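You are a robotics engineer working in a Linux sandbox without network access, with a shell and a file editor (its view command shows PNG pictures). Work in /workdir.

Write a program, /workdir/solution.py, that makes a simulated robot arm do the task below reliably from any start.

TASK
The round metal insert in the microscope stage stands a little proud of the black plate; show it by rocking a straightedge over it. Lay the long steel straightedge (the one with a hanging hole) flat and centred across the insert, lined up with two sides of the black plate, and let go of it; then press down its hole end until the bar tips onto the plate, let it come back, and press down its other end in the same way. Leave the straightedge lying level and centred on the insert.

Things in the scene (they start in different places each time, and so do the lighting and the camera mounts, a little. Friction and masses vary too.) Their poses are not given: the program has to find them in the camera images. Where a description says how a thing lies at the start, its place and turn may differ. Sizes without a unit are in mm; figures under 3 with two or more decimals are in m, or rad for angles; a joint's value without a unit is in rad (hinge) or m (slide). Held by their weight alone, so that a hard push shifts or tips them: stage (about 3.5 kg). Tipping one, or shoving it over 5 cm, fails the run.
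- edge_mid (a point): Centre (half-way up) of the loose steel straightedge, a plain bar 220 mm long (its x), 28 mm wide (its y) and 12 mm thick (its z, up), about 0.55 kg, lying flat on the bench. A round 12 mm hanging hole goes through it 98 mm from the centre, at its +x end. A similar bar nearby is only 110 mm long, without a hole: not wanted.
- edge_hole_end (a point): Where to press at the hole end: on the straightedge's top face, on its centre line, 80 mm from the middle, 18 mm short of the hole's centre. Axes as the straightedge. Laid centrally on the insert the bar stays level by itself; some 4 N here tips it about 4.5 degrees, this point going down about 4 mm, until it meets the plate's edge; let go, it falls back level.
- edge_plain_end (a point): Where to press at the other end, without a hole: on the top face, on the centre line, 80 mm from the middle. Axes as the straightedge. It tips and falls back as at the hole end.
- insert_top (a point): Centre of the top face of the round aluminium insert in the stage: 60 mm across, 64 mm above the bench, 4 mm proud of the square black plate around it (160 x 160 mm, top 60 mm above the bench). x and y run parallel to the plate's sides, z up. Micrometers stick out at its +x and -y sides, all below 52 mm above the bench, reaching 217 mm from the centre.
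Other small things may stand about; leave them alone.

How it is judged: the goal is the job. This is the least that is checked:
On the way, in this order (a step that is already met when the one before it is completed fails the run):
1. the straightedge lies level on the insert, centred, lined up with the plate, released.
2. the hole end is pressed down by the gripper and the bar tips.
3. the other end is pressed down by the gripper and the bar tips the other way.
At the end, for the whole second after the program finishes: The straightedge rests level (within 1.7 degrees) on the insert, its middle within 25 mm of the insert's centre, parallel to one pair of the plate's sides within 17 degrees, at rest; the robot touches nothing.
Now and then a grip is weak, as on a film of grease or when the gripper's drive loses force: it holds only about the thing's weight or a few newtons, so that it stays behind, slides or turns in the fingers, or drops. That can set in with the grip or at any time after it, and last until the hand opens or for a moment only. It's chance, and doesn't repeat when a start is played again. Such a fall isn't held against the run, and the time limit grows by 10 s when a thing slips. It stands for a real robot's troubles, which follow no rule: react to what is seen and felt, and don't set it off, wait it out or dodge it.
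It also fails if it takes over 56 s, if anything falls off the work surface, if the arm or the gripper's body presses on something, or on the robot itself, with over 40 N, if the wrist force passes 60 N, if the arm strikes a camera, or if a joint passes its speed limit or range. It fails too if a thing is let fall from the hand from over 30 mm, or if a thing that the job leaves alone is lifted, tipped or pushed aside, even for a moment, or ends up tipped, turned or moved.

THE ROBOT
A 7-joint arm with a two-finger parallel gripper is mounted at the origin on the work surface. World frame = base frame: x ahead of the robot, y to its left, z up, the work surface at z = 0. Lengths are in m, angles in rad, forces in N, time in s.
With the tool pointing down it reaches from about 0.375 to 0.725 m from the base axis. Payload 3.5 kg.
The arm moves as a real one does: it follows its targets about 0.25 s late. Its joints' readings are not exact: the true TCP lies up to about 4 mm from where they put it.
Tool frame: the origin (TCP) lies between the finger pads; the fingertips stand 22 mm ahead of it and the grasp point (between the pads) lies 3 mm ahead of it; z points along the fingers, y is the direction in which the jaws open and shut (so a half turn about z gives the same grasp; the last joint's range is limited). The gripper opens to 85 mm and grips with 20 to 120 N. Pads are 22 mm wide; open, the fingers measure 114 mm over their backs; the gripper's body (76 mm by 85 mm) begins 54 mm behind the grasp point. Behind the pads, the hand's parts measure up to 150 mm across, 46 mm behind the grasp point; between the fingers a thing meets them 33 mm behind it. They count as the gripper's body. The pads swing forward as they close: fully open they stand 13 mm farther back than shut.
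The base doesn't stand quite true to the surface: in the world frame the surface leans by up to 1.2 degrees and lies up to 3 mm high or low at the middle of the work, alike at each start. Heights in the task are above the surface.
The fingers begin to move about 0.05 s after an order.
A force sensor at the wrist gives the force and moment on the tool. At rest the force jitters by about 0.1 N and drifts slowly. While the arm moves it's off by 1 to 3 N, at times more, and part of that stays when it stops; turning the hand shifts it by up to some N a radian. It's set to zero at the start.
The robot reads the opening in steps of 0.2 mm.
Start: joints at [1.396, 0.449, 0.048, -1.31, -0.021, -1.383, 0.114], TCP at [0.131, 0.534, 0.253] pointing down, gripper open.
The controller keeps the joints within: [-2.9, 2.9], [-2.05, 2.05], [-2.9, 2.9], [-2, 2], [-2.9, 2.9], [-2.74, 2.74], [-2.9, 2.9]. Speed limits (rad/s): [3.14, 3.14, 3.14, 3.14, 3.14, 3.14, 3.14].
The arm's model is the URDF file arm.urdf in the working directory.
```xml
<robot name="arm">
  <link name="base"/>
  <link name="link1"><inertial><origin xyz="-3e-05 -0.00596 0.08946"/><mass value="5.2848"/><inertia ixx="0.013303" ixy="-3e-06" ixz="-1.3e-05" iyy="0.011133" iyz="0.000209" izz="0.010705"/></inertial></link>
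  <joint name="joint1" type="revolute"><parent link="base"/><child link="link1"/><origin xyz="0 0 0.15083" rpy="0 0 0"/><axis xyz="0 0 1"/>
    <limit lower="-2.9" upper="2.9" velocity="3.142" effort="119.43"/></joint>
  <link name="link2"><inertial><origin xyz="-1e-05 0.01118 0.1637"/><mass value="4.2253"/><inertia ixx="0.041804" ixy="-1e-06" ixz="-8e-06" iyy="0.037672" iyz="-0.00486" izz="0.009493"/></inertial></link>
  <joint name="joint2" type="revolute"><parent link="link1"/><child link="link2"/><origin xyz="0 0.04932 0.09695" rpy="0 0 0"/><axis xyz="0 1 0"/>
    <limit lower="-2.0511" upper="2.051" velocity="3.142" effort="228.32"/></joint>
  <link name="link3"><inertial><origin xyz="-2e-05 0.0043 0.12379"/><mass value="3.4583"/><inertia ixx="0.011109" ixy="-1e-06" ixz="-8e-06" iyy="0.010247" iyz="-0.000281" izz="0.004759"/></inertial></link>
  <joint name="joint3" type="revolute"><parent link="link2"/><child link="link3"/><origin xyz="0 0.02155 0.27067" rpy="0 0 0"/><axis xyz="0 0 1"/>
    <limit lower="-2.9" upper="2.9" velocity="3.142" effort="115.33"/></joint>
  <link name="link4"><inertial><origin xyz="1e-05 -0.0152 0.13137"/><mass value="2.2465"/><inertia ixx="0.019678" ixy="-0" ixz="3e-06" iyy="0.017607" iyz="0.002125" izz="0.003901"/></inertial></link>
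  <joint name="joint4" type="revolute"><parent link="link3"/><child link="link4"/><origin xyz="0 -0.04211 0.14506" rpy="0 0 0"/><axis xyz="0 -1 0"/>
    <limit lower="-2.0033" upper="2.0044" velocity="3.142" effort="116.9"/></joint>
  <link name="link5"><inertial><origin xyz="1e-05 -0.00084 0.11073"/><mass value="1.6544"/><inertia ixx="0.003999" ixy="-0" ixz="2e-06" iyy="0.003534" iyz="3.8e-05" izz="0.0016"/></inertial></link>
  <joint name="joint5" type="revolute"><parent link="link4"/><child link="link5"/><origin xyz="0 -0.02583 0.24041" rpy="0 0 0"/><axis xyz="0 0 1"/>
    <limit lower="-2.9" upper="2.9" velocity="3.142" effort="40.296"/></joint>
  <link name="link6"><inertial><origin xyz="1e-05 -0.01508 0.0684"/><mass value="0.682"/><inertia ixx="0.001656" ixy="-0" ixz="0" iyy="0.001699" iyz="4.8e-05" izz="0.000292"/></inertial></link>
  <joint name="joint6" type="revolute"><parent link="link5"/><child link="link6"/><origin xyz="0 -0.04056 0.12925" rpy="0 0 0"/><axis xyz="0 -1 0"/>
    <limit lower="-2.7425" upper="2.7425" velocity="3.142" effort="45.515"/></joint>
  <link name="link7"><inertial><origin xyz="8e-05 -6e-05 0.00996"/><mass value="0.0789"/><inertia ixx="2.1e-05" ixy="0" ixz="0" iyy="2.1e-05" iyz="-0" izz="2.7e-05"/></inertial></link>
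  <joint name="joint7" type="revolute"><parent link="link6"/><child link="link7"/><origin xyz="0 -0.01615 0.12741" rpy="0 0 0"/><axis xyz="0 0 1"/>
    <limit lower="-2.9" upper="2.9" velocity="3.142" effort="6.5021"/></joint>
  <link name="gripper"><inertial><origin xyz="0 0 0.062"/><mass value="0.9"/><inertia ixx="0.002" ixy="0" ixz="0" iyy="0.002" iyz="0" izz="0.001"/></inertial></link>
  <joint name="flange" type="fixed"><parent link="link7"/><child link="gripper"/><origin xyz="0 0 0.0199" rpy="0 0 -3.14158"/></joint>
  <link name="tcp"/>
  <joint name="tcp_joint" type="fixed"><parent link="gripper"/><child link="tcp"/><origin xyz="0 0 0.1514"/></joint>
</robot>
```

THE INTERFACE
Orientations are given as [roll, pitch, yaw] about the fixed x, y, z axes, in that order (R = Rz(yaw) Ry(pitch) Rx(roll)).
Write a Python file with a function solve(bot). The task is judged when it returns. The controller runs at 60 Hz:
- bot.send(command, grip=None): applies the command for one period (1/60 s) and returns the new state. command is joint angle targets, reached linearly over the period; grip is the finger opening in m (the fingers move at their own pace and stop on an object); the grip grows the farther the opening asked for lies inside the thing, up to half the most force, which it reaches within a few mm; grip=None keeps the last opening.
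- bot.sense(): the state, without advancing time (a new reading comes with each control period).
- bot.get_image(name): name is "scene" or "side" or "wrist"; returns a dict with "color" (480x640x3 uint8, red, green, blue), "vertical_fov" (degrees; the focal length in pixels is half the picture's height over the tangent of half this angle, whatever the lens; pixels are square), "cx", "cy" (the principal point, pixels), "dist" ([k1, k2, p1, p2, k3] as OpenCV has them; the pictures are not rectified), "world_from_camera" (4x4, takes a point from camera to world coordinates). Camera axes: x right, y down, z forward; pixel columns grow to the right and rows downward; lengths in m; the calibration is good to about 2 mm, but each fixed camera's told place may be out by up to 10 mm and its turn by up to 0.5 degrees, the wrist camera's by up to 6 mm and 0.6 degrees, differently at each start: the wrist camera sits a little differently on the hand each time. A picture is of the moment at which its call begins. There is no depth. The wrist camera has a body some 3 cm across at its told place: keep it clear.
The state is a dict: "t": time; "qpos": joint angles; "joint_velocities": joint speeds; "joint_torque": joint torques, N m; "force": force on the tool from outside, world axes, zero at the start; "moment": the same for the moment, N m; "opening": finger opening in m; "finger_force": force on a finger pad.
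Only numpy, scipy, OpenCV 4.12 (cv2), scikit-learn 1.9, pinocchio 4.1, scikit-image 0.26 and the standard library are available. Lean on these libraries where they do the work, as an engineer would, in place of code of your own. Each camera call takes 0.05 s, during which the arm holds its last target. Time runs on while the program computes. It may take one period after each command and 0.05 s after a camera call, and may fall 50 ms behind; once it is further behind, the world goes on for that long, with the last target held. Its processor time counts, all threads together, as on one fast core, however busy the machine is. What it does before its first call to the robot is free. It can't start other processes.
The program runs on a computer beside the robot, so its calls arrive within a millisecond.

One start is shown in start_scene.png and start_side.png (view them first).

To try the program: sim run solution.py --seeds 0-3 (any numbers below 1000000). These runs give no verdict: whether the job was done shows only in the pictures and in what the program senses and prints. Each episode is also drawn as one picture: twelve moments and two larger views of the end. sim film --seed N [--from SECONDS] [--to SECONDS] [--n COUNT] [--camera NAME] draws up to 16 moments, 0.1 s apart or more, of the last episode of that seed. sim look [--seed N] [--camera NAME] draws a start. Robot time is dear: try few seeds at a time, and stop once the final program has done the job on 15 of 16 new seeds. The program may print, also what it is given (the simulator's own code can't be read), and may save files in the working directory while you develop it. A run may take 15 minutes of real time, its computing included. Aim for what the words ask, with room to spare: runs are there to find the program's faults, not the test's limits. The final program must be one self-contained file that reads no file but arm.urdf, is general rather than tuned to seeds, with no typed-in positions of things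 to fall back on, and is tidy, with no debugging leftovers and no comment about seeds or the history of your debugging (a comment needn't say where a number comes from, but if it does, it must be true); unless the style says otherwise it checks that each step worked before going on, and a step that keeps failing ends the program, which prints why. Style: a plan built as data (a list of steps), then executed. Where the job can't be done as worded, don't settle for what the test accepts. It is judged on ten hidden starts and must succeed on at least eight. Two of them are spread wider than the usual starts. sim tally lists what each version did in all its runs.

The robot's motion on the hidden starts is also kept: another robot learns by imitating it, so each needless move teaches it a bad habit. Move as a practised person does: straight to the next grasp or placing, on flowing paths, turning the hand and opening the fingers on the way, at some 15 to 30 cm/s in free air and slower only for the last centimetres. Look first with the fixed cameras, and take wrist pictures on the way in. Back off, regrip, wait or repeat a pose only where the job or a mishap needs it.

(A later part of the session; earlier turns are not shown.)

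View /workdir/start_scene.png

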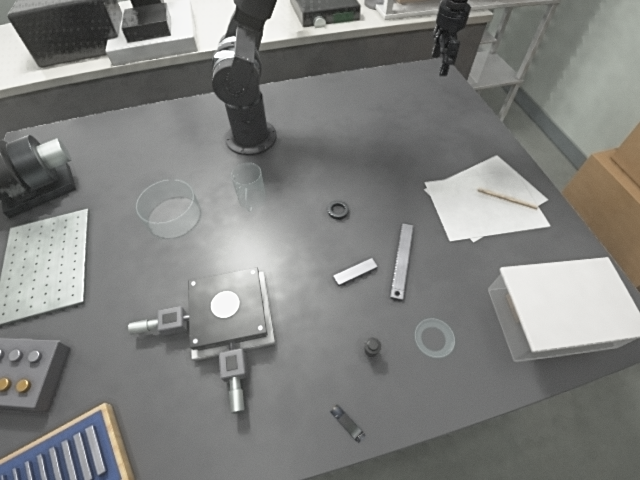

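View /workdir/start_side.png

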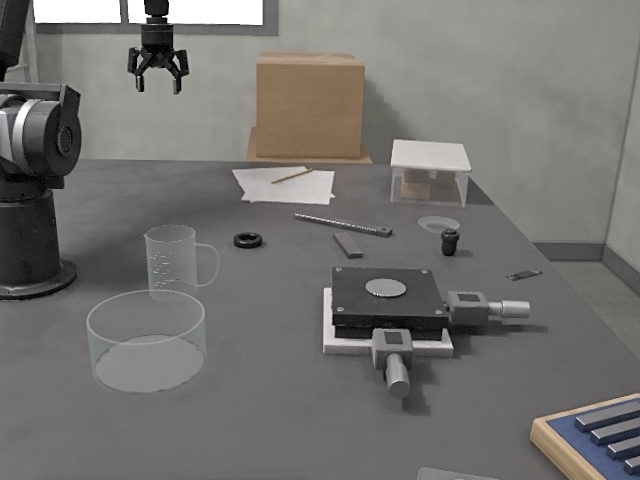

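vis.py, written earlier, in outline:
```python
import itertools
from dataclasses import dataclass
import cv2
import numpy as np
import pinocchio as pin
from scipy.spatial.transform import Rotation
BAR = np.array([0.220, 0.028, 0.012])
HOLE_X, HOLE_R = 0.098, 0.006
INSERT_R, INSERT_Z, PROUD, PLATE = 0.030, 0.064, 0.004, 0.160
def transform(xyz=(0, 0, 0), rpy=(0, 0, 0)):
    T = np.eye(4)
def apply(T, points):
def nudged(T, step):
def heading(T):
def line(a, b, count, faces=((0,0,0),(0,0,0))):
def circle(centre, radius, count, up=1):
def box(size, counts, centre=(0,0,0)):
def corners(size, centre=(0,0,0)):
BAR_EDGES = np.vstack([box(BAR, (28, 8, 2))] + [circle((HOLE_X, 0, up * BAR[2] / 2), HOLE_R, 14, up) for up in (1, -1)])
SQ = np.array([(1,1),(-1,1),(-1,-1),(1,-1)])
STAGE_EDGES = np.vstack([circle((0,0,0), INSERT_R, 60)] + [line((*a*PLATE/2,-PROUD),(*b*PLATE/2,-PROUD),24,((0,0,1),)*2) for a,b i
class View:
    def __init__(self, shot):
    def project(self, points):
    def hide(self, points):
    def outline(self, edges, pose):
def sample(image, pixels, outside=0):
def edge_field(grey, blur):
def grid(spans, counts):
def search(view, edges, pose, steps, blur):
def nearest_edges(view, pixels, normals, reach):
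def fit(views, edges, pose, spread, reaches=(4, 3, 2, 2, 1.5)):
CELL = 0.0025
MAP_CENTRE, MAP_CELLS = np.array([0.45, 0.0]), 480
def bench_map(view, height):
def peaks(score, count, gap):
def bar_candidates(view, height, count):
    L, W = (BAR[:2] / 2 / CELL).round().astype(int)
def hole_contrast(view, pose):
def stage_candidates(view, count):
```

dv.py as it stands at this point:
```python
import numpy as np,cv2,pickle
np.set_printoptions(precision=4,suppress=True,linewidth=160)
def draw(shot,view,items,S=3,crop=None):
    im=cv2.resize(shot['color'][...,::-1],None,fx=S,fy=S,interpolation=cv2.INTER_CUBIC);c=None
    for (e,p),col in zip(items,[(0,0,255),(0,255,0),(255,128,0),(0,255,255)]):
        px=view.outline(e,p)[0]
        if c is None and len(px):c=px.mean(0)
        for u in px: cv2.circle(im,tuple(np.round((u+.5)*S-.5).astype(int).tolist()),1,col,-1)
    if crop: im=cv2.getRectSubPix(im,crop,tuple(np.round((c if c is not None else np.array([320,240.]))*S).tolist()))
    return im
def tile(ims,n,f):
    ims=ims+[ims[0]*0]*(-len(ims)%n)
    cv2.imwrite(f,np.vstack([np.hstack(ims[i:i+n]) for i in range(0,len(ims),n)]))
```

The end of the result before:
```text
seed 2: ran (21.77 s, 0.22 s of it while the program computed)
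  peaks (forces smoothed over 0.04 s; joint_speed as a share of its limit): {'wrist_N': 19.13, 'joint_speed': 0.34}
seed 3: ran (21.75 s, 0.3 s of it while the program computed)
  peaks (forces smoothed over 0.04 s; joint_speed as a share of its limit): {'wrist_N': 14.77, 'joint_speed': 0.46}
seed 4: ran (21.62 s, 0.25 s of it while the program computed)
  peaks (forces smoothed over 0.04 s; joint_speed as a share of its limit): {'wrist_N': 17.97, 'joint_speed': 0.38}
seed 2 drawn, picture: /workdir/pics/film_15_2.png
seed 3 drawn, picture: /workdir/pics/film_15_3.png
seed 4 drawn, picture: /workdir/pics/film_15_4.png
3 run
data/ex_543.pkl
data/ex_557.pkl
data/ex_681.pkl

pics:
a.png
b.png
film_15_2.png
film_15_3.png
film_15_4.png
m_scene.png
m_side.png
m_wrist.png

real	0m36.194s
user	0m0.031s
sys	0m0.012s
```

```bash
cd /workdir; python3 -c "import matplotlib; print(matplotlib.__version__)"; cat > t3.py <<'E'
from vis import *;from dv import *;import glob
ims=[]
for f in sorted(glob.glob('data/ex_*')):
    L,I,b,st=pickle.load(open(f,'rb'));print(f)
    if '543' in f:
      for k,(tag,p,q,H,s) in enumerate(L):
        if k%6==0: print(f"{s['t']:.2f} {tag:6s} z={p[2]*1e3:.1f} {H[2,3]*1e3:.1f} dxy",np.round((H[:2,3]-p[:2])*1e3,1),np.round(s['force'],1),np.round(s['moment'],2),round(s['opening']*1e3,1),round(s['finger_force'],1))
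    ims+=[r['color'][...,::-1] for n,t,s,r in I if n=='wrist' and t!='start'][:12] if '543' in f else []
tile(ims,3,'pics/a.png')
E
python3 t3.py
```

View /workdir/pics/a.png

View /workdir/pics/film_15_3.png

```text
data/ex_543.pkl
0.38 bar    z=253.0 253.0 dxy [ 0. -0.] [-0.1 -0.1 -0. ] [-0.  0.  0.] 85.4 0.0
0.48 bar    z=252.8 253.0 dxy [-0.6  0.2] [ 0.  -0.1 -0.1] [ 0.    0.   -0.01] 85.4 0.0
0.58 bar    z=252.0 253.0 dxy [-3.3  1.5] [0. 0. 0.] [ 0.    0.01 -0.01] 85.4 0.0
0.68 bar    z=250.0 253.2 dxy [-8.7  4.3] [0.2 0.2 0.1] [0.   0.02 0.01] 85.4 0.0
0.78 bar    z=246.8 252.8 dxy [-17.1   8.5] [-0.6 -0.5  0.5] [ 0.02  0.   -0.01] 85.4 0.0
0.88 bar    z=242.1 250.6 dxy [-28.4  13. ] [-0.4 -0.1  0.8] [0.03 0.1  0.  ] 85.4 0.0
0.98 bar    z=236.0 247.4 dxy [-38.3  17.3] [-1.   0.3  1.6] [ 0.02  0.03 -0.01] 85.4 0.0
1.08 bar    z=228.5 243.0 dxy [-48.6  22.2] [-0.2 -1.2 -0.2] [ 0.02  0.03 -0.01] 85.4 0.0
1.18 bar    z=219.9 237.5 dxy [-58.7  27. ] [-2.1 -1.2 -0.8] [ 0.01  0.02 -0.  ] 85.4 0.0
1.28 bar    z=210.3 231.7 dxy [-67.7  31.5] [-0.6 -2.3 -0.3] [ 0.01  0.04 -0.01] 85.4 0.0
1.38 bar    z=200.2 224.8 dxy [-74.8  35.3] [-0.5 -1.  -2.2] [0.   0.03 0.  ] 85.4 0.0
1.48 bar    z=189.7 216.1 dxy [-79.6  38.1] [ 1.  -0.4 -2.4] [ 0.01  0.02 -0.  ] 85.4 0.0
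1.58 bar    z=179.3 206.2 dxy [-82.1  39.3] [-0.3  2.3  0.2] [ 0.02 -0.01 -0.  ] 85.4 0.0
1.68 bar    z=169.4 195.2 dxy [-82.7  38.3] [-0.  -1.  -1.3] [-0.01  0.01 -0.  ] 85.4 0.0
1.78 bar    z=160.1 185.3 dxy [-79.9  37.3] [-0.1  0.  -1.3] [ 0.   -0.   -0.01] 85.4 0.0
1.88 bar    z=151.8 175.5 dxy [-74.2  34.6] [-0.  -0.4  1.6] [ 0.   -0.   -0.01] 85.4 0.0
1.98 bar    z=144.8 166.4 dxy [-65.2  29.9] [-1.1 -0.5 -1. ] [-0.08 -0.07 -0.  ] 85.4 0.0
2.08 bar    z=139.1 157.9 dxy [-55.9  26. ] [ 0.7 -0.3 -0.3] [-0.02 -0.03 -0.  ] 85.4 0.0
2.23 bar    z=134.9 147.4 dxy [-35.3  16. ] [-0.5  0.4 -0.9] [-0.03 -0.04 -0.01] 85.4 0.0
2.33 bar    z=132.1 142.5 dxy [-28.6  12.5] [ 0.4  0.1 -0.9] [-0.   -0.02  0.  ] 85.4 0.0
2.43 bar    z=130.6 138.6 dxy [-20.7   8.6] [-1.1 -0.3 -0. ] [-0.   -0.02 -0.01] 85.4 0.0
2.53 bar    z=130.1 135.6 dxy [-12.8   4.9] [-0.3 -0.4  0.2] [-0.01 -0.02 -0.01] 85.4 0.0
2.63 w      z=130.0 133.2 dxy [-6.8  2.4] [-0.1 -1.2  0.1] [-0.   -0.02 -0.  ] 85.4 0.0
2.73 w      z=130.0 131.7 dxy [-3.4  1.2] [ 0.4 -0.  -0.6] [-0.   -0.01  0.  ] 85.4 0.0
2.83 w      z=130.0 130.9 dxy [-1.7  0.7] [-0.9  0.  -0.4] [-0.   -0.01  0.  ] 85.4 0.0
2.93 w      z=130.0 130.5 dxy [-0.9  0.5] [-0.7  0.1 -0.5] [ 0.01 -0.01 -0.01] 85.4 0.0
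3.03 w      z=130.0 130.2 dxy [-0.5  0.4] [-0.5 -0.4 -0.2] [ 0.   -0.01 -0.01] 85.4 0.0
3.13 w      z=130.0 130.1 dxy [-0.3  0.3] [-0.5 -0.4 -0.2] [ 0.01 -0.01  0.  ] 85.4 0.0
3.28 bar    z=130.0 130.0 dxy [-0.2  0.2] [-0.4 -0.5 -0.1] [0. 0. 0.] 85.4 0.0
3.38 bar    z=127.3 130.0 dxy [-0.1  0.2] [-0.3 -0.5  0.1] [0. 0. 0.] 77.7 0.0
3.48 bar    z=117.4 129.6 dxy [-0.1  0.1] [-0.6 -0.5  0.3] [-0.    0.01  0.01] 64.0 0.0
3.58 bar    z=102.4 126.5 dxy [0.9 0.7] [0.9 0.4 1.1] [ 0.05 -0.06 -0.  ] 55.1 0.0
3.68 bar    z=88.5 117.7 dxy [0.7 0.6] [-0.8 -1.6  1. ] [ 0. -0. -0.] 55.1 0.0
3.78 bar    z=81.1 105.9 dxy [0.4 0.4] [-1.4  0.6  0.6] [-0.   -0.   -0.01] 55.1 0.0
3.93 w      z=80.0 90.7 dxy [0.  0.1] [0.  0.1 0.1] [ 0.   -0.   -0.01] 55.1 0.0
4.03 w      z=80.0 85.3 dxy [-0.   0.1] [ 0.4 -0.7 -0.7] [ 0.01 -0.01  0.  ] 55.1 0.0
4.13 w      z=80.0 82.7 dxy [0.  0.1] [-0.7 -0.6  0.1] [ 0.   -0.01 -0.  ] 55.1 0.0
4.23 w      z=80.0 81.4 dxy [0.  0.1] [-0.8 -0.2  0.4] [-0.    0.   -0.01] 55.1 0.0
4.33 w      z=80.0 80.7 dxy [0.  0.1] [-0.1 -0.3  0.2] [0.01 0.01 0.  ] 55.1 0.0
4.48 d      z=80.0 80.3 dxy [0.  0.1] [-0.2 -0.1  0.5] [-0.    0.01  0.  ] 55.1 0.0
4.58 d      z=78.3 80.1 dxy [0.  0.1] [-0.1 -0.   0.7] [-0.    0.01  0.  ] 55.1 0.0
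4.68 d      z=71.6 79.6 dxy [0.  0.1] [-0.3 -0.4  1. ] [-0.    0.01  0.  ] 55.1 0.0
4.78 d      z=60.3 77.0 dxy [0.1 0.2] [-0.1 -0.2  0.2] [0.   0.01 0.  ] 55.1 0.0
4.88 d      z=47.6 70.9 dxy [0.1 0.2] [ 0.4 -0.9  1. ] [0.   0.   0.01] 55.1 0.0
4.98 d      z=37.6 61.8 dxy [0.  0.2] [-0.7 -0.7 -1.5] [ 0.    0.01 -0.  ] 55.1 0.0
5.08 d      z=32.7 51.6 dxy [-0.   0.1] [-0.1 -0.3 -1.4] [0.01 0.   0.  ] 55.1 0.0
5.18 w      z=32.0 43.0 dxy [-0.1 -0. ] [-0.5 -0.7 -1. ] [0.   0.01 0.  ] 55.1 0.0
5.28 w      z=32.0 37.6 dxy [-0.1 -0. ] [-0.5 -0.2 -0.3] [ 0.    0.   -0.01] 55.1 0.0
5.38 w      z=32.0 34.8 dxy [-0.  0.] [-0.9  0.1 -0.4] [ 0.   -0.   -0.01] 55.1 0.0
5.48 w      z=32.0 33.4 dxy [0.  0.1] [-0.9 -0.  -0. ] [ 0.    0.01 -0.01] 55.1 0.0
5.58 bench  z=31.9 32.7 dxy [0.  0.1] [-1.1  0.1  0.3] [ 0.   -0.   -0.01] 55.1 0.0
5.68 bench  z=31.1 32.3 dxy [0.  0.1] [-0.5 -0.4  0.1] [ 0.   -0.01 -0.01] 55.1 0.0
5.78 bench  z=30.3 31.9 dxy [0.  0.1] [-0.7 -0.3  0.6] [ 0.    0.   -0.01] 55.1 0.0
5.88 bench  z=29.5 31.2 dxy [0.  0.1] [-0.5 -0.7  0.4] [ 0.  0. -0.] 55.1 0.0
5.98 bench  z=28.7 30.5 dxy [-0.   0.1] [-0.7 -0.2  0.3] [ 0.    0.   -0.01] 55.1 0.0
6.08 bench  z=27.9 29.8 dxy [ 0. -0.] [-0.8 -0.2  0.2] [-0.01 -0.   -0.01] 55.1 0.0
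6.18 bench  z=27.1 29.0 dxy [ 0. -0.] [-0.6  0.1  0.1] [-0.    0.   -0.01] 55.1 0.0
6.28 bench  z=26.3 28.2 dxy [ 0.  -0.1] [-0.3 -0.6 -0.1] [ 0.    0.01 -0.  ] 55.1 0.0
6.38 bench  z=25.5 27.4 dxy [ 0.  -0.1] [-0.4 -0.5 -0.3] [ 0.01 -0.   -0.  ] 55.1 0.0
6.48 bench  z=24.7 26.6 dxy [ 0. -0.] [-0.6 -0.2  0. ] [ 0.01 -0.01 -0.  ] 55.1 0.0
6.58 bench  z=23.9 25.8 dxy [ 0. -0.] [-0.5 -0.6 -0.2] [0. 0. 0.] 55.1 0.0
6.68 bench  z=23.1 25.0 dxy [ 0. -0.] [-0.7 -0.2 -0.4] [ 0.01 -0.    0.  ] 55.1 0.0
6.78 bench  z=22.3 24.2 dxy [ 0. -0.] [-0.1 -0.4 -0.2] [ 0.01 -0.   -0.  ] 55.1 0.0
6.88 bench  z=21.7 23.9 dxy [ 0.1 -0.1] [-0.8 -0.7  5.6] [0.07 0.02 0.  ] 55.1 2.6
6.98 bench  z=29.3 23.9 dxy [ 0.1 -0.1] [-1.3 -0.6  8.5] [0.15 0.03 0.01] 55.1 4.2
7.08 bench  z=29.9 23.9 dxy [ 0.1 -0.1] [-1.4 -0.4  8.4] [0.18 0.01 0.  ] 55.1 4.1
7.18 bench  z=29.9 24.1 dxy [-0.3 -0.3] [0.5 0.6 1.5] [ 0.17 -0.21 -0.03] 55.1 0.6
7.28 bench  z=29.9 25.0 dxy [-1.1 -1.2] [-1.  -0.5  0.5] [ 0.01  0.   -0.01] 55.1 0.0
7.38 bench  z=29.9 26.6 dxy [-0.9 -1.1] [-0.8  0.  -0.1] [ 0.   -0.01 -0.  ] 55.1 0.0
7.48 bench  z=29.9 28.1 dxy [-0.4 -0.8] [-0.6 -0.2 -0.1] [ 0.01 -0.   -0.01] 55.1 0.0
7.58 close  z=29.9 28.9 dxy [-0.2 -0.5] [-0.5 -0.3  0.3] [ 0.01 -0.01 -0.01] 53.6 0.0
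7.68 close  z=29.9 29.5 dxy [-1.4 -1.4] [-7.2 -4.9  2.3] [-0.3  0.5 -0. ] 39.4 0.0
7.78 close  z=29.9 30.2 dxy [-1.1 -1.3] [-0.4 -1.  -2.6] [-0.11 -0.13 -0.01] 26.1 62.3
7.88 close  z=29.9 30.1 dxy [-1.  -1.1] [-0.7  0.  -0.3] [ 0.01  0.05 -0.  ] 26.1 62.7
7.98 close  z=29.9 30.1 dxy [-1.  -1.1] [-2.  -0.7  0.9] [-0.17  0.31 -0.  ] 26.1 62.7
8.08 close  z=29.9 30.1 dxy [-0.6 -0.9] [-1.9 -0.4  2. ] [-0.21  0.31 -0.01] 26.1 62.8
8.18 close  z=29.9 30.1 dxy [-0.3 -0.7] [-1.8 -1.3  2.4] [-0.28  0.31 -0.02] 26.1 62.9
8.28 close  z=29.9 30.2 dxy [-0.1 -0.6] [-2.  -1.2  2.7] [-0.29  0.33 -0.03] 26.1 63.0
8.38 close  z=29.9 30.2 dxy [ 0.  -0.5] [-2.  -1.3  3. ] [-0.3   0.35 -0.03] 26.1 63.0
8.48 close  z=29.9 30.2 dxy [ 0.1 -0.4] [-1.7 -1.4  3.1] [-0.3   0.35 -0.02] 26.1 63.0
8.63 lift   z=30.3 30.2 dxy [ 0.2 -0.3] [-1.9 -1.5  3.1] [-0.31  0.36 -0.02] 26.1 63.0
8.73 lift   z=35.1 30.2 dxy [ 0.2 -0.3] [-1.9 -1.4  3.1] [-0.3   0.36 -0.02] 26.1 63.0
8.83 lift   z=47.3 30.4 dxy [ 0.1 -0.1] [-0.6 -0.5 -6.4] [ 0.03  0.02 -0.  ] 26.1 61.9
8.93 lift   z=66.3 34.9 dxy [-0.2 -0.2] [-0.8  0.1 -7.7] [0.03 0.06 0.  ] 26.1 61.9
9.03 lift   z=88.8 46.4 dxy [ 0.  -0.3] [-1.1  0.  -7.4] [ 0.06  0.06 -0.01] 26.1 61.9
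9.13 lift   z=110.5 63.0 dxy [ 0.6 -0.1] [-0.3 -1.7 -7.7] [ 0.03  0.04 -0.  ] 26.1 61.9
9.23 lift   z=127.5 82.1 dxy [1.2 0.2] [ 0.5  0.8 -7.1] [ 0.03  0.05 -0.01] 26.1 61.9
9.33 lift   z=137.2 101.3 dxy [1.6 0.3] [ 0.7 -0.4 -5.4] [0.04 0.05 0.  ] 26.1 61.9
9.43 lift   z=139.9 117.4 dxy [1.8 0.3] [ 1.   0.7 -4.4] [ 0.03  0.04 -0.01] 26.1 62.0
9.53 stage  z=140.0 128.2 dxy [1.4 0.3] [-0.3 -0.8 -5.7] [ 0.03  0.05 -0.01] 26.1 62.0
9.63 stage  z=140.0 134.0 dxy [0.4 3.3] [-0.4 -0.7 -5.7] [0.05 0.06 0.  ] 26.1 62.0
9.73 stage  z=140.0 136.9 dxy [-1.3 12. ] [-0.3 -0.7 -6.5] [ 0.04  0.08 -0.01] 26.1 61.9
9.83 stage  z=140.0 139.5 dxy [-3.7 28.6] [ 1.3  1.1 -5.3] [ 0.19 -0.13 -0.  ] 26.1 62.0
9.93 stage  z=140.0 139.9 dxy [-6.7 45.8] [-0.9 -0.2 -6.4] [ 0.14  0.06 -0.01] 26.1 61.9
10.03 stage  z=140.0 140.0 dxy [-8.  63.1] [-1.1  2.  -5.5] [ 0.14  0.07 -0.01] 26.1 61.9
10.13 stage  z=140.0 140.3 dxy [-9.3 81. ] [-0.6 -0.3 -5.9] [0.18 0.07 0.01] 26.1 61.9
10.23 stage  z=140.0 140.5 dxy [-10.3  97.1] [-1.8 -0.5 -5.6] [0.18 0.07 0.01] 26.1 61.9
10.33 stage  z=140.0 140.7 dxy [-10.7 109.5] [ 0.3 -0.2 -6.9] [ 0.14  0.06 -0.  ] 26.1 61.9
10.43 stage  z=140.0 140.9 dxy [-10.6 117.1] [-1.6  0.1 -5.2] [ 0.11  0.06 -0.01] 26.1 61.9
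10.53 stage  z=140.0 140.9 dxy [-10.  119.4] [-0.1  1.4 -7.6] [ 0.06  0.05 -0.  ] 26.1 61.9
10.63 stage  z=140.0 140.9 dxy [ -9.2 116.1] [ 0.1 -0.4 -8.6] [ 0.02  0.05 -0.  ] 26.1 61.9
10.73 stage  z=140.0 140.9 dxy [ -8.4 107. ] [-0.3 -0.5 -6.5] [ 0.02  0.01 -0.  ] 26.1 61.9
10.88 stage  z=140.0 142.1 dxy [-6.7 71. ] [-1.6 -2.  -4.7] [-0.06  0.08 -0.  ] 26.1 61.9
10.98 stage  z=140.0 142.1 dxy [-6.4 60.8] [ 0.2 -0.4 -6.2] [-0.07  0.05 -0.  ] 26.1 61.9
11.08 stage  z=140.0 142.1 dxy [-5.8 48.6] [-0.9 -1.3 -5.2] [-0.06  0.05 -0.  ] 26.1 61.9
11.18 stage  z=140.0 142.1 dxy [-4.7 33.7] [-0.4 -1.4 -6. ] [-0.08  0.05 -0.01] 26.1 61.9
11.28 stage  z=140.0 142.0 dxy [-3.5 19.4] [-1.7 -0.6 -5.5] [-0.1   0.07 -0.01] 26.1 61.9
11.43 w      z=140.0 141.3 dxy [-1.6  6.8] [-0.  -0.4 -5.9] [-0.05  0.05 -0.  ] 26.1 61.9
11.53 w      z=140.0 140.7 dxy [-0.9  3.6] [-0.2 -0.6 -6.4] [-0.01  0.05 -0.01] 26.1 61.9
11.63 w      z=140.0 140.4 dxy [-0.4  2.2] [-0.5 -0.  -6.5] [ 0.01  0.06 -0.01] 26.1 61.9
11.73 w      z=140.0 140.2 dxy [-0.1  1.5] [-0.2 -0.3 -6.1] [ 0.02  0.06 -0.01] 26.1 61.9
11.83 w      z=140.0 140.1 dxy [0.  1.2] [-0.  -0.5 -5.8] [ 0.01  0.06 -0.  ] 26.1 62.0
12.08 d      z=139.5 140.0 dxy [0.3 2.1] [ 0.  -0.3 -6.1] [ 0.02  0.06 -0.  ] 26.1 62.0
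12.18 d      z=134.6 139.9 dxy [0.3 1.9] [ 0.2 -0.2 -6. ] [ 0.01  0.06 -0.  ] 26.1 61.9
12.28 d      z=124.1 139.0 dxy [0.7 0.9] [-0.5 -0.7 -5.3] [ 0.02  0.1  -0.01] 26.1 61.9
12.38 d      z=111.9 134.5 dxy [2.  0.1] [-0.4 -0.1 -5. ] [ 0.01  0.03 -0.01] 26.1 62.0
12.48 d      z=103.1 125.7 dxy [ 1.3 -0. ] [ 0.1 -1.6 -6.1] [ 0.02  0.05 -0.  ] 26.1 62.0
12.58 d      z=100.1 116.1 dxy [-0.  0.] [-0.3 -1.  -7.1] [ 0.03  0.06 -0.01] 26.1 61.9
12.68 w      z=100.0 108.6 dxy [-0.3 -0. ] [-0.5 -0.4 -5.7] [ 0.01  0.06 -0.  ] 26.1 61.9
12.78 w      z=100.0 104.3 dxy [-0.2 -0.1] [ 0.   0.4 -6.3] [ 0.02  0.06 -0.  ] 26.1 61.9
12.88 w      z=100.0 102.2 dxy [-0.1 -0.1] [-0.5  0.1 -6. ] [ 0.02  0.06 -0.01] 26.1 61.9
12.98 place  z=99.5 101.1 dxy [-0.  -0.1] [-0.3 -0.7 -6.2] [ 0.02  0.06 -0.  ] 26.1 61.9
13.08 place  z=98.7 100.5 dxy [ 0.  -0.1] [-0.2 -0.3 -6.2] [ 0.02  0.06 -0.  ] 26.1 61.9
13.18 place  z=97.9 99.8 dxy [ 0.  -0.1] [-0.4 -0.6 -6.2] [ 0.02  0.05 -0.01] 26.1 61.9
13.28 place  z=97.1 99.0 dxy [ 0. -0.] [-0.4 -0.  -6. ] [ 0.02  0.06 -0.01] 26.1 61.9
13.38 place  z=96.3 98.2 dxy [ 0. -0.] [-0.4 -0.7 -6.1] [ 0.02  0.06 -0.  ] 26.1 61.9
13.48 place  z=95.5 97.4 dxy [-0. -0.] [-0.6 -0.5 -5.9] [ 0.02  0.06 -0.  ] 26.1 61.9
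13.58 place  z=94.7 96.6 dxy [-0. -0.] [-0.7 -0.6 -6.2] [ 0.02  0.06 -0.01] 26.1 61.9
13.68 place  z=93.9 95.8 dxy [-0. -0.] [ 0.  -0.3 -6.1] [0.02 0.06 0.  ] 26.1 61.9
13.78 place  z=93.1 95.0 dxy [-0. -0.] [-0.1 -0.4 -6.3] [ 0.03  0.06 -0.  ] 26.1 61.9
13.88 place  z=92.3 94.2 dxy [-0. -0.] [-0.2 -0.2 -6.2] [0.02 0.06 0.01] 26.1 61.9
13.98 place  z=91.5 93.4 dxy [-0. -0.] [-0.1 -0.1 -6.3] [ 0.03  0.06 -0.  ] 26.1 61.9
14.08 place  z=90.7 92.6 dxy [-0. -0.] [-0.8  0.2 -3.6] [ 0.06  0.14 -0.01] 26.1 62.3
14.18 place  z=90.1 92.6 dxy [ 0.3 -0.2] [-1.6  0.6  1.9] [ 0.1   0.37 -0.02] 26.1 62.9
14.28 place  z=92.0 92.5 dxy [ 0.4 -0.2] [-2.8  1.   6.4] [ 0.12  0.59 -0.04] 26.1 63.4
14.38 place  z=92.0 92.5 dxy [ 0.4 -0.2] [-2.8  1.   6.5] [ 0.12  0.59 -0.03] 26.1 63.4
14.48 place  z=92.0 92.5 dxy [ 0.4 -0.3] [-2.9  1.1  6.5] [ 0.12  0.59 -0.03] 26.1 63.4
14.58 place  z=92.0 92.5 dxy [ 0.4 -0.3] [-2.8  1.1  6.4] [ 0.13  0.59 -0.04] 26.1 63.4
14.68 open   z=92.0 92.5 dxy [ 0.4 -0.2] [-2.8  1.1  6.4] [ 0.13  0.59 -0.03] 26.1 63.4
14.78 open   z=92.0 92.2 dxy [ 0.5 -0.3] [-0.5 -0.1  0.3] [-0. -0. -0.] 34.4 0.0
14.88 open   z=92.0 92.2 dxy [ 0.6 -0.3] [-0.5 -0.2  0. ] [ 0.01 -0.   -0.  ] 49.0 0.0
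14.98 open   z=92.0 92.2 dxy [ 0.6 -0.3] [-0.6 -0.1 -0.1] [ 0.01  0.01 -0.01] 49.9 0.0
15.08 open   z=92.0 92.2 dxy [ 0.6 -0.3] [-0.7 -0.   0.1] [ 0.   -0.   -0.01] 49.9 0.0
15.18 open   z=92.0 92.2 dxy [ 0.5 -0.3] [-0.7  0.1  0. ] [-0.   -0.   -0.01] 49.9 0.0
15.28 up     z=92.0 92.2 dxy [ 0.3 -0.3] [-0.7 -0.   0.1] [-0.01 -0.   -0.01] 49.9 0.0
15.38 up     z=94.9 92.2 dxy [ 0.2 -0.3] [-0.5  0.1  0.1] [-0.01  0.   -0.01] 49.9 0.0
15.48 up     z=104.4 92.2 dxy [-0.3 -0.2] [-0.7 -0.2  0.7] [-0.01  0.   -0.01] 49.9 0.0
15.58 up     z=116.4 93.4 dxy [-1.2  0.1] [-0.9  0.  -0.8] [ 0.01  0.01 -0.01] 49.9 0.0
15.68 up     z=123.8 101.3 dxy [-0.9 -0.1] [-0.   0.1  0.6] [0. 0. 0.] 49.9 0.0
15.78 w      z=125.0 110.9 dxy [-0.  -0.2] [-0.7  0.2  1.1] [ 0.   -0.   -0.01] 49.9 0.0
15.88 w      z=125.0 117.7 dxy [ 0.1 -0.3] [-0.3  0.1  0.8] [-0. -0. -0.] 49.9 0.0
15.98 w      z=125.0 121.4 dxy [ 0.  -0.3] [-0.3 -0.6  0.4] [ 0.    0.   -0.01] 49.9 0.0
16.08 w      z=125.0 123.1 dxy [-0.1 -0.3] [-0.7 -0.1  0.3] [-0.   -0.   -0.01] 49.9 0.0
16.33 go     z=125.0 124.6 dxy [-0.1 -0.3] [-0.2 -0.3  0.1] [ 0.01  0.01 -0.  ] 49.9 0.0
16.43 go     z=124.6 124.8 dxy [ 1.8 -0.7] [-0.3 -0.4 -0.3] [ 0.    0.01 -0.01] 41.6 0.0
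16.53 go     z=123.1 125.5 dxy [ 9.8 -2.6] [ 0.3 -0.8  0.1] [ 0.   -0.05 -0.  ] 26.8 0.0
16.63 go     z=120.3 125.1 dxy [21.1 -5.4] [-0.5 -0.2 -0.1] [ 0.   -0.03  0.  ] 11.8 0.0
16.73 go     z=116.9 123.4 dxy [31.3 -8.1] [-0.9 -1.2  0.3] [ 0.   -0.02 -0.01] 0.2 0.0
16.83 go     z=113.6 121.3 dxy [36.8 -9.5] [-0.2 -0.6  0.6] [-0.01 -0.01 -0.  ] 0.0 0.0
16.93 go     z=111.2 118.7 dxy [35.  -8.9] [-0.8 -1.4  0.8] [-0.  0. -0.] 0.0 0.0
17.03 go     z=110.1 116.1 dxy [26.3 -6.7] [ 0.7 -1.  -0.4] [ 0.02  0.01 -0.  ] 0.0 0.0
17.13 w      z=110.0 114.0 dxy [14.1 -3.9] [-4.1  0.2 -0.1] [ 0.04  0.22 -0.01] 0.0 0.0
17.23 w      z=110.0 112.5 dxy [ 7.  -2.2] [-0.4  0.5 -0.3] [ 0.01  0.02 -0.  ] 0.0 0.0
17.33 w      z=110.0 111.4 dxy [ 3.3 -1.2] [-0.7  0.2  0.3] [ 0.01  0.01 -0.  ] 0.0 0.0
17.43 w      z=110.0 110.7 dxy [ 1.5 -0.7] [-0.6 -0.3 -0.6] [ 0.02  0.01 -0.  ] 0.0 0.0
17.58 press  z=109.9 110.2 dxy [ 0.4 -0.3] [-0.2 -0.5 -0.1] [ 0.01  0.   -0.01] 0.0 0.0
17.68 press  z=109.1 110.1 dxy [ 0.2 -0.2] [-0.4 -0.5 -0.3] [0.01 0.   0.  ] 0.0 0.0
17.78 press  z=108.3 109.8 dxy [ 0.1 -0.1] [-0.6 -0.3 -0.2] [ 0.   -0.   -0.01] 0.0 0.0
17.88 press  z=107.5 109.5 dxy [ 0.1 -0.1] [-0.5 -0.4 -0.2] [ 0.01 -0.   -0.  ] 0.0 0.0
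17.98 press  z=106.7 109.2 dxy [ 0.2 -0.1] [-0.5 -0.2  0.1] [ 0.    0.01 -0.  ] 0.0 0.0
18.08 press  z=105.9 109.0 dxy [ 0.3 -0. ] [-0.3 -0.3  0.2] [ 0.    0.01 -0.01] 0.0 0.0
18.18 press  z=105.1 108.4 dxy [ 0.4 -0. ] [ 0.  -0.4  0.3] [-0.    0.01 -0.01] 0.0 0.0
18.28 press  z=104.3 107.1 dxy [0.2 0. ] [-0.1  0.   0.4] [-0.    0.01 -0.  ] 0.0 0.0
18.38 press  z=103.5 105.9 dxy [0.1 0. ] [-0.2 -0.3  0.3] [-0.    0.   -0.01] 0.0 0.0
18.48 press  z=102.7 104.9 dxy [0.1 0.1] [-0.4  0.  -0. ] [ 0.   -0.   -0.01] 0.0 0.0
18.58 press  z=101.9 103.9 dxy [0.  0.1] [-0.6  0.1 -0.1] [ 0.    0.01 -0.01] 0.0 0.0
18.68 press  z=101.1 103.0 dxy [-0.   0.1] [-0.1 -0.4  0.2] [ 0.01  0.01 -0.  ] 0.0 0.0
18.78 press  z=100.3 102.2 dxy [-0.   0.1] [-0.2  0.2  0.1] [ 0.01  0.01 -0.01] 0.0 0.0
18.88 press  z=99.5 101.4 dxy [-0.   0.1] [-0.3 -0.1 -0.2] [ 0.01  0.01 -0.  ] 0.0 0.0
18.98 press  z=98.7 100.9 dxy [-0.  0.] [-2.1  0.9  4.1] [ 0.12  0.28 -0.01] 0.0 2.1
19.08 press  z=97.9 100.1 dxy [-0.1 -0. ] [-2.9  0.4  4.5] [ 0.14  0.41 -0.  ] 0.0 2.4
19.18 press  z=97.1 99.2 dxy [-0.2 -0. ] [-3.4  0.7  4.8] [ 0.14  0.52 -0.  ] 0.0 2.5
19.28 press  z=96.3 98.3 dxy [-0.3 -0. ] [-3.6  0.5  5.1] [ 0.14  0.58 -0.  ] -0.0 2.6
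19.38 press  z=95.5 97.5 dxy [-0.3 -0. ] [-3.9  0.7  6.6] [ 0.16  0.68 -0.01] -0.0 3.7
19.63 press  z=96.1 97.0 dxy [-0.1 -0.2] [-7.3  1.5 17.5] [ 0.34  1.19 -0.  ] -0.0 9.0
19.73 press  z=103.9 97.0 dxy [-0.1 -0.3] [-7.4  1.6 17.8] [0.33 1.2  0.  ] -0.0 9.2
19.83 press  z=115.0 97.3 dxy [-0.2 -0.2] [-0.9  0.2  7.6] [ 0.13 -0.01  0.  ] -0.0 4.0
19.93 press  z=120.1 101.3 dxy [ 0.4 -0.6] [ 1.5 -0.8  3.1] [-0.12 -0.44 -0.01] -0.0 2.4
20.03 press  z=120.2 108.2 dxy [-0.2 -0.4] [-1.  -0.4  0.6] [ 0.    0.   -0.01] 0.0 0.0
20.13 press  z=120.2 113.7 dxy [ 0.  -0.2] [-0.4 -0.4  0.1] [ 0.   -0.01 -0.  ] 0.0 0.0
20.23 press  z=120.2 116.8 dxy [ 0.  -0.1] [ 0.   0.4 -0.2] [ 0.01 -0.   -0.01] 0.0 0.0
20.33 press  z=120.2 118.5 dxy [ 0.  -0.1] [-0.4 -0.6  0. ] [ 0.01  0.   -0.  ] 0.0 0.0
20.43 press  z=120.2 119.3 dxy [-0.  -0.1] [-0.5 -0.4 -0.1] [ 0.01 -0.   -0.  ] 0.0 0.0
data/ex_557.pkl
data/ex_681.pkl
Traceback (most recent call last):
  File "<string>", line 1, in <module>
    import matplotlib; print(matplotlib.__version__)
    ^^^^^^^^^^^^^^^^^
ModuleNotFoundError: No module named 'matplotlib'
```

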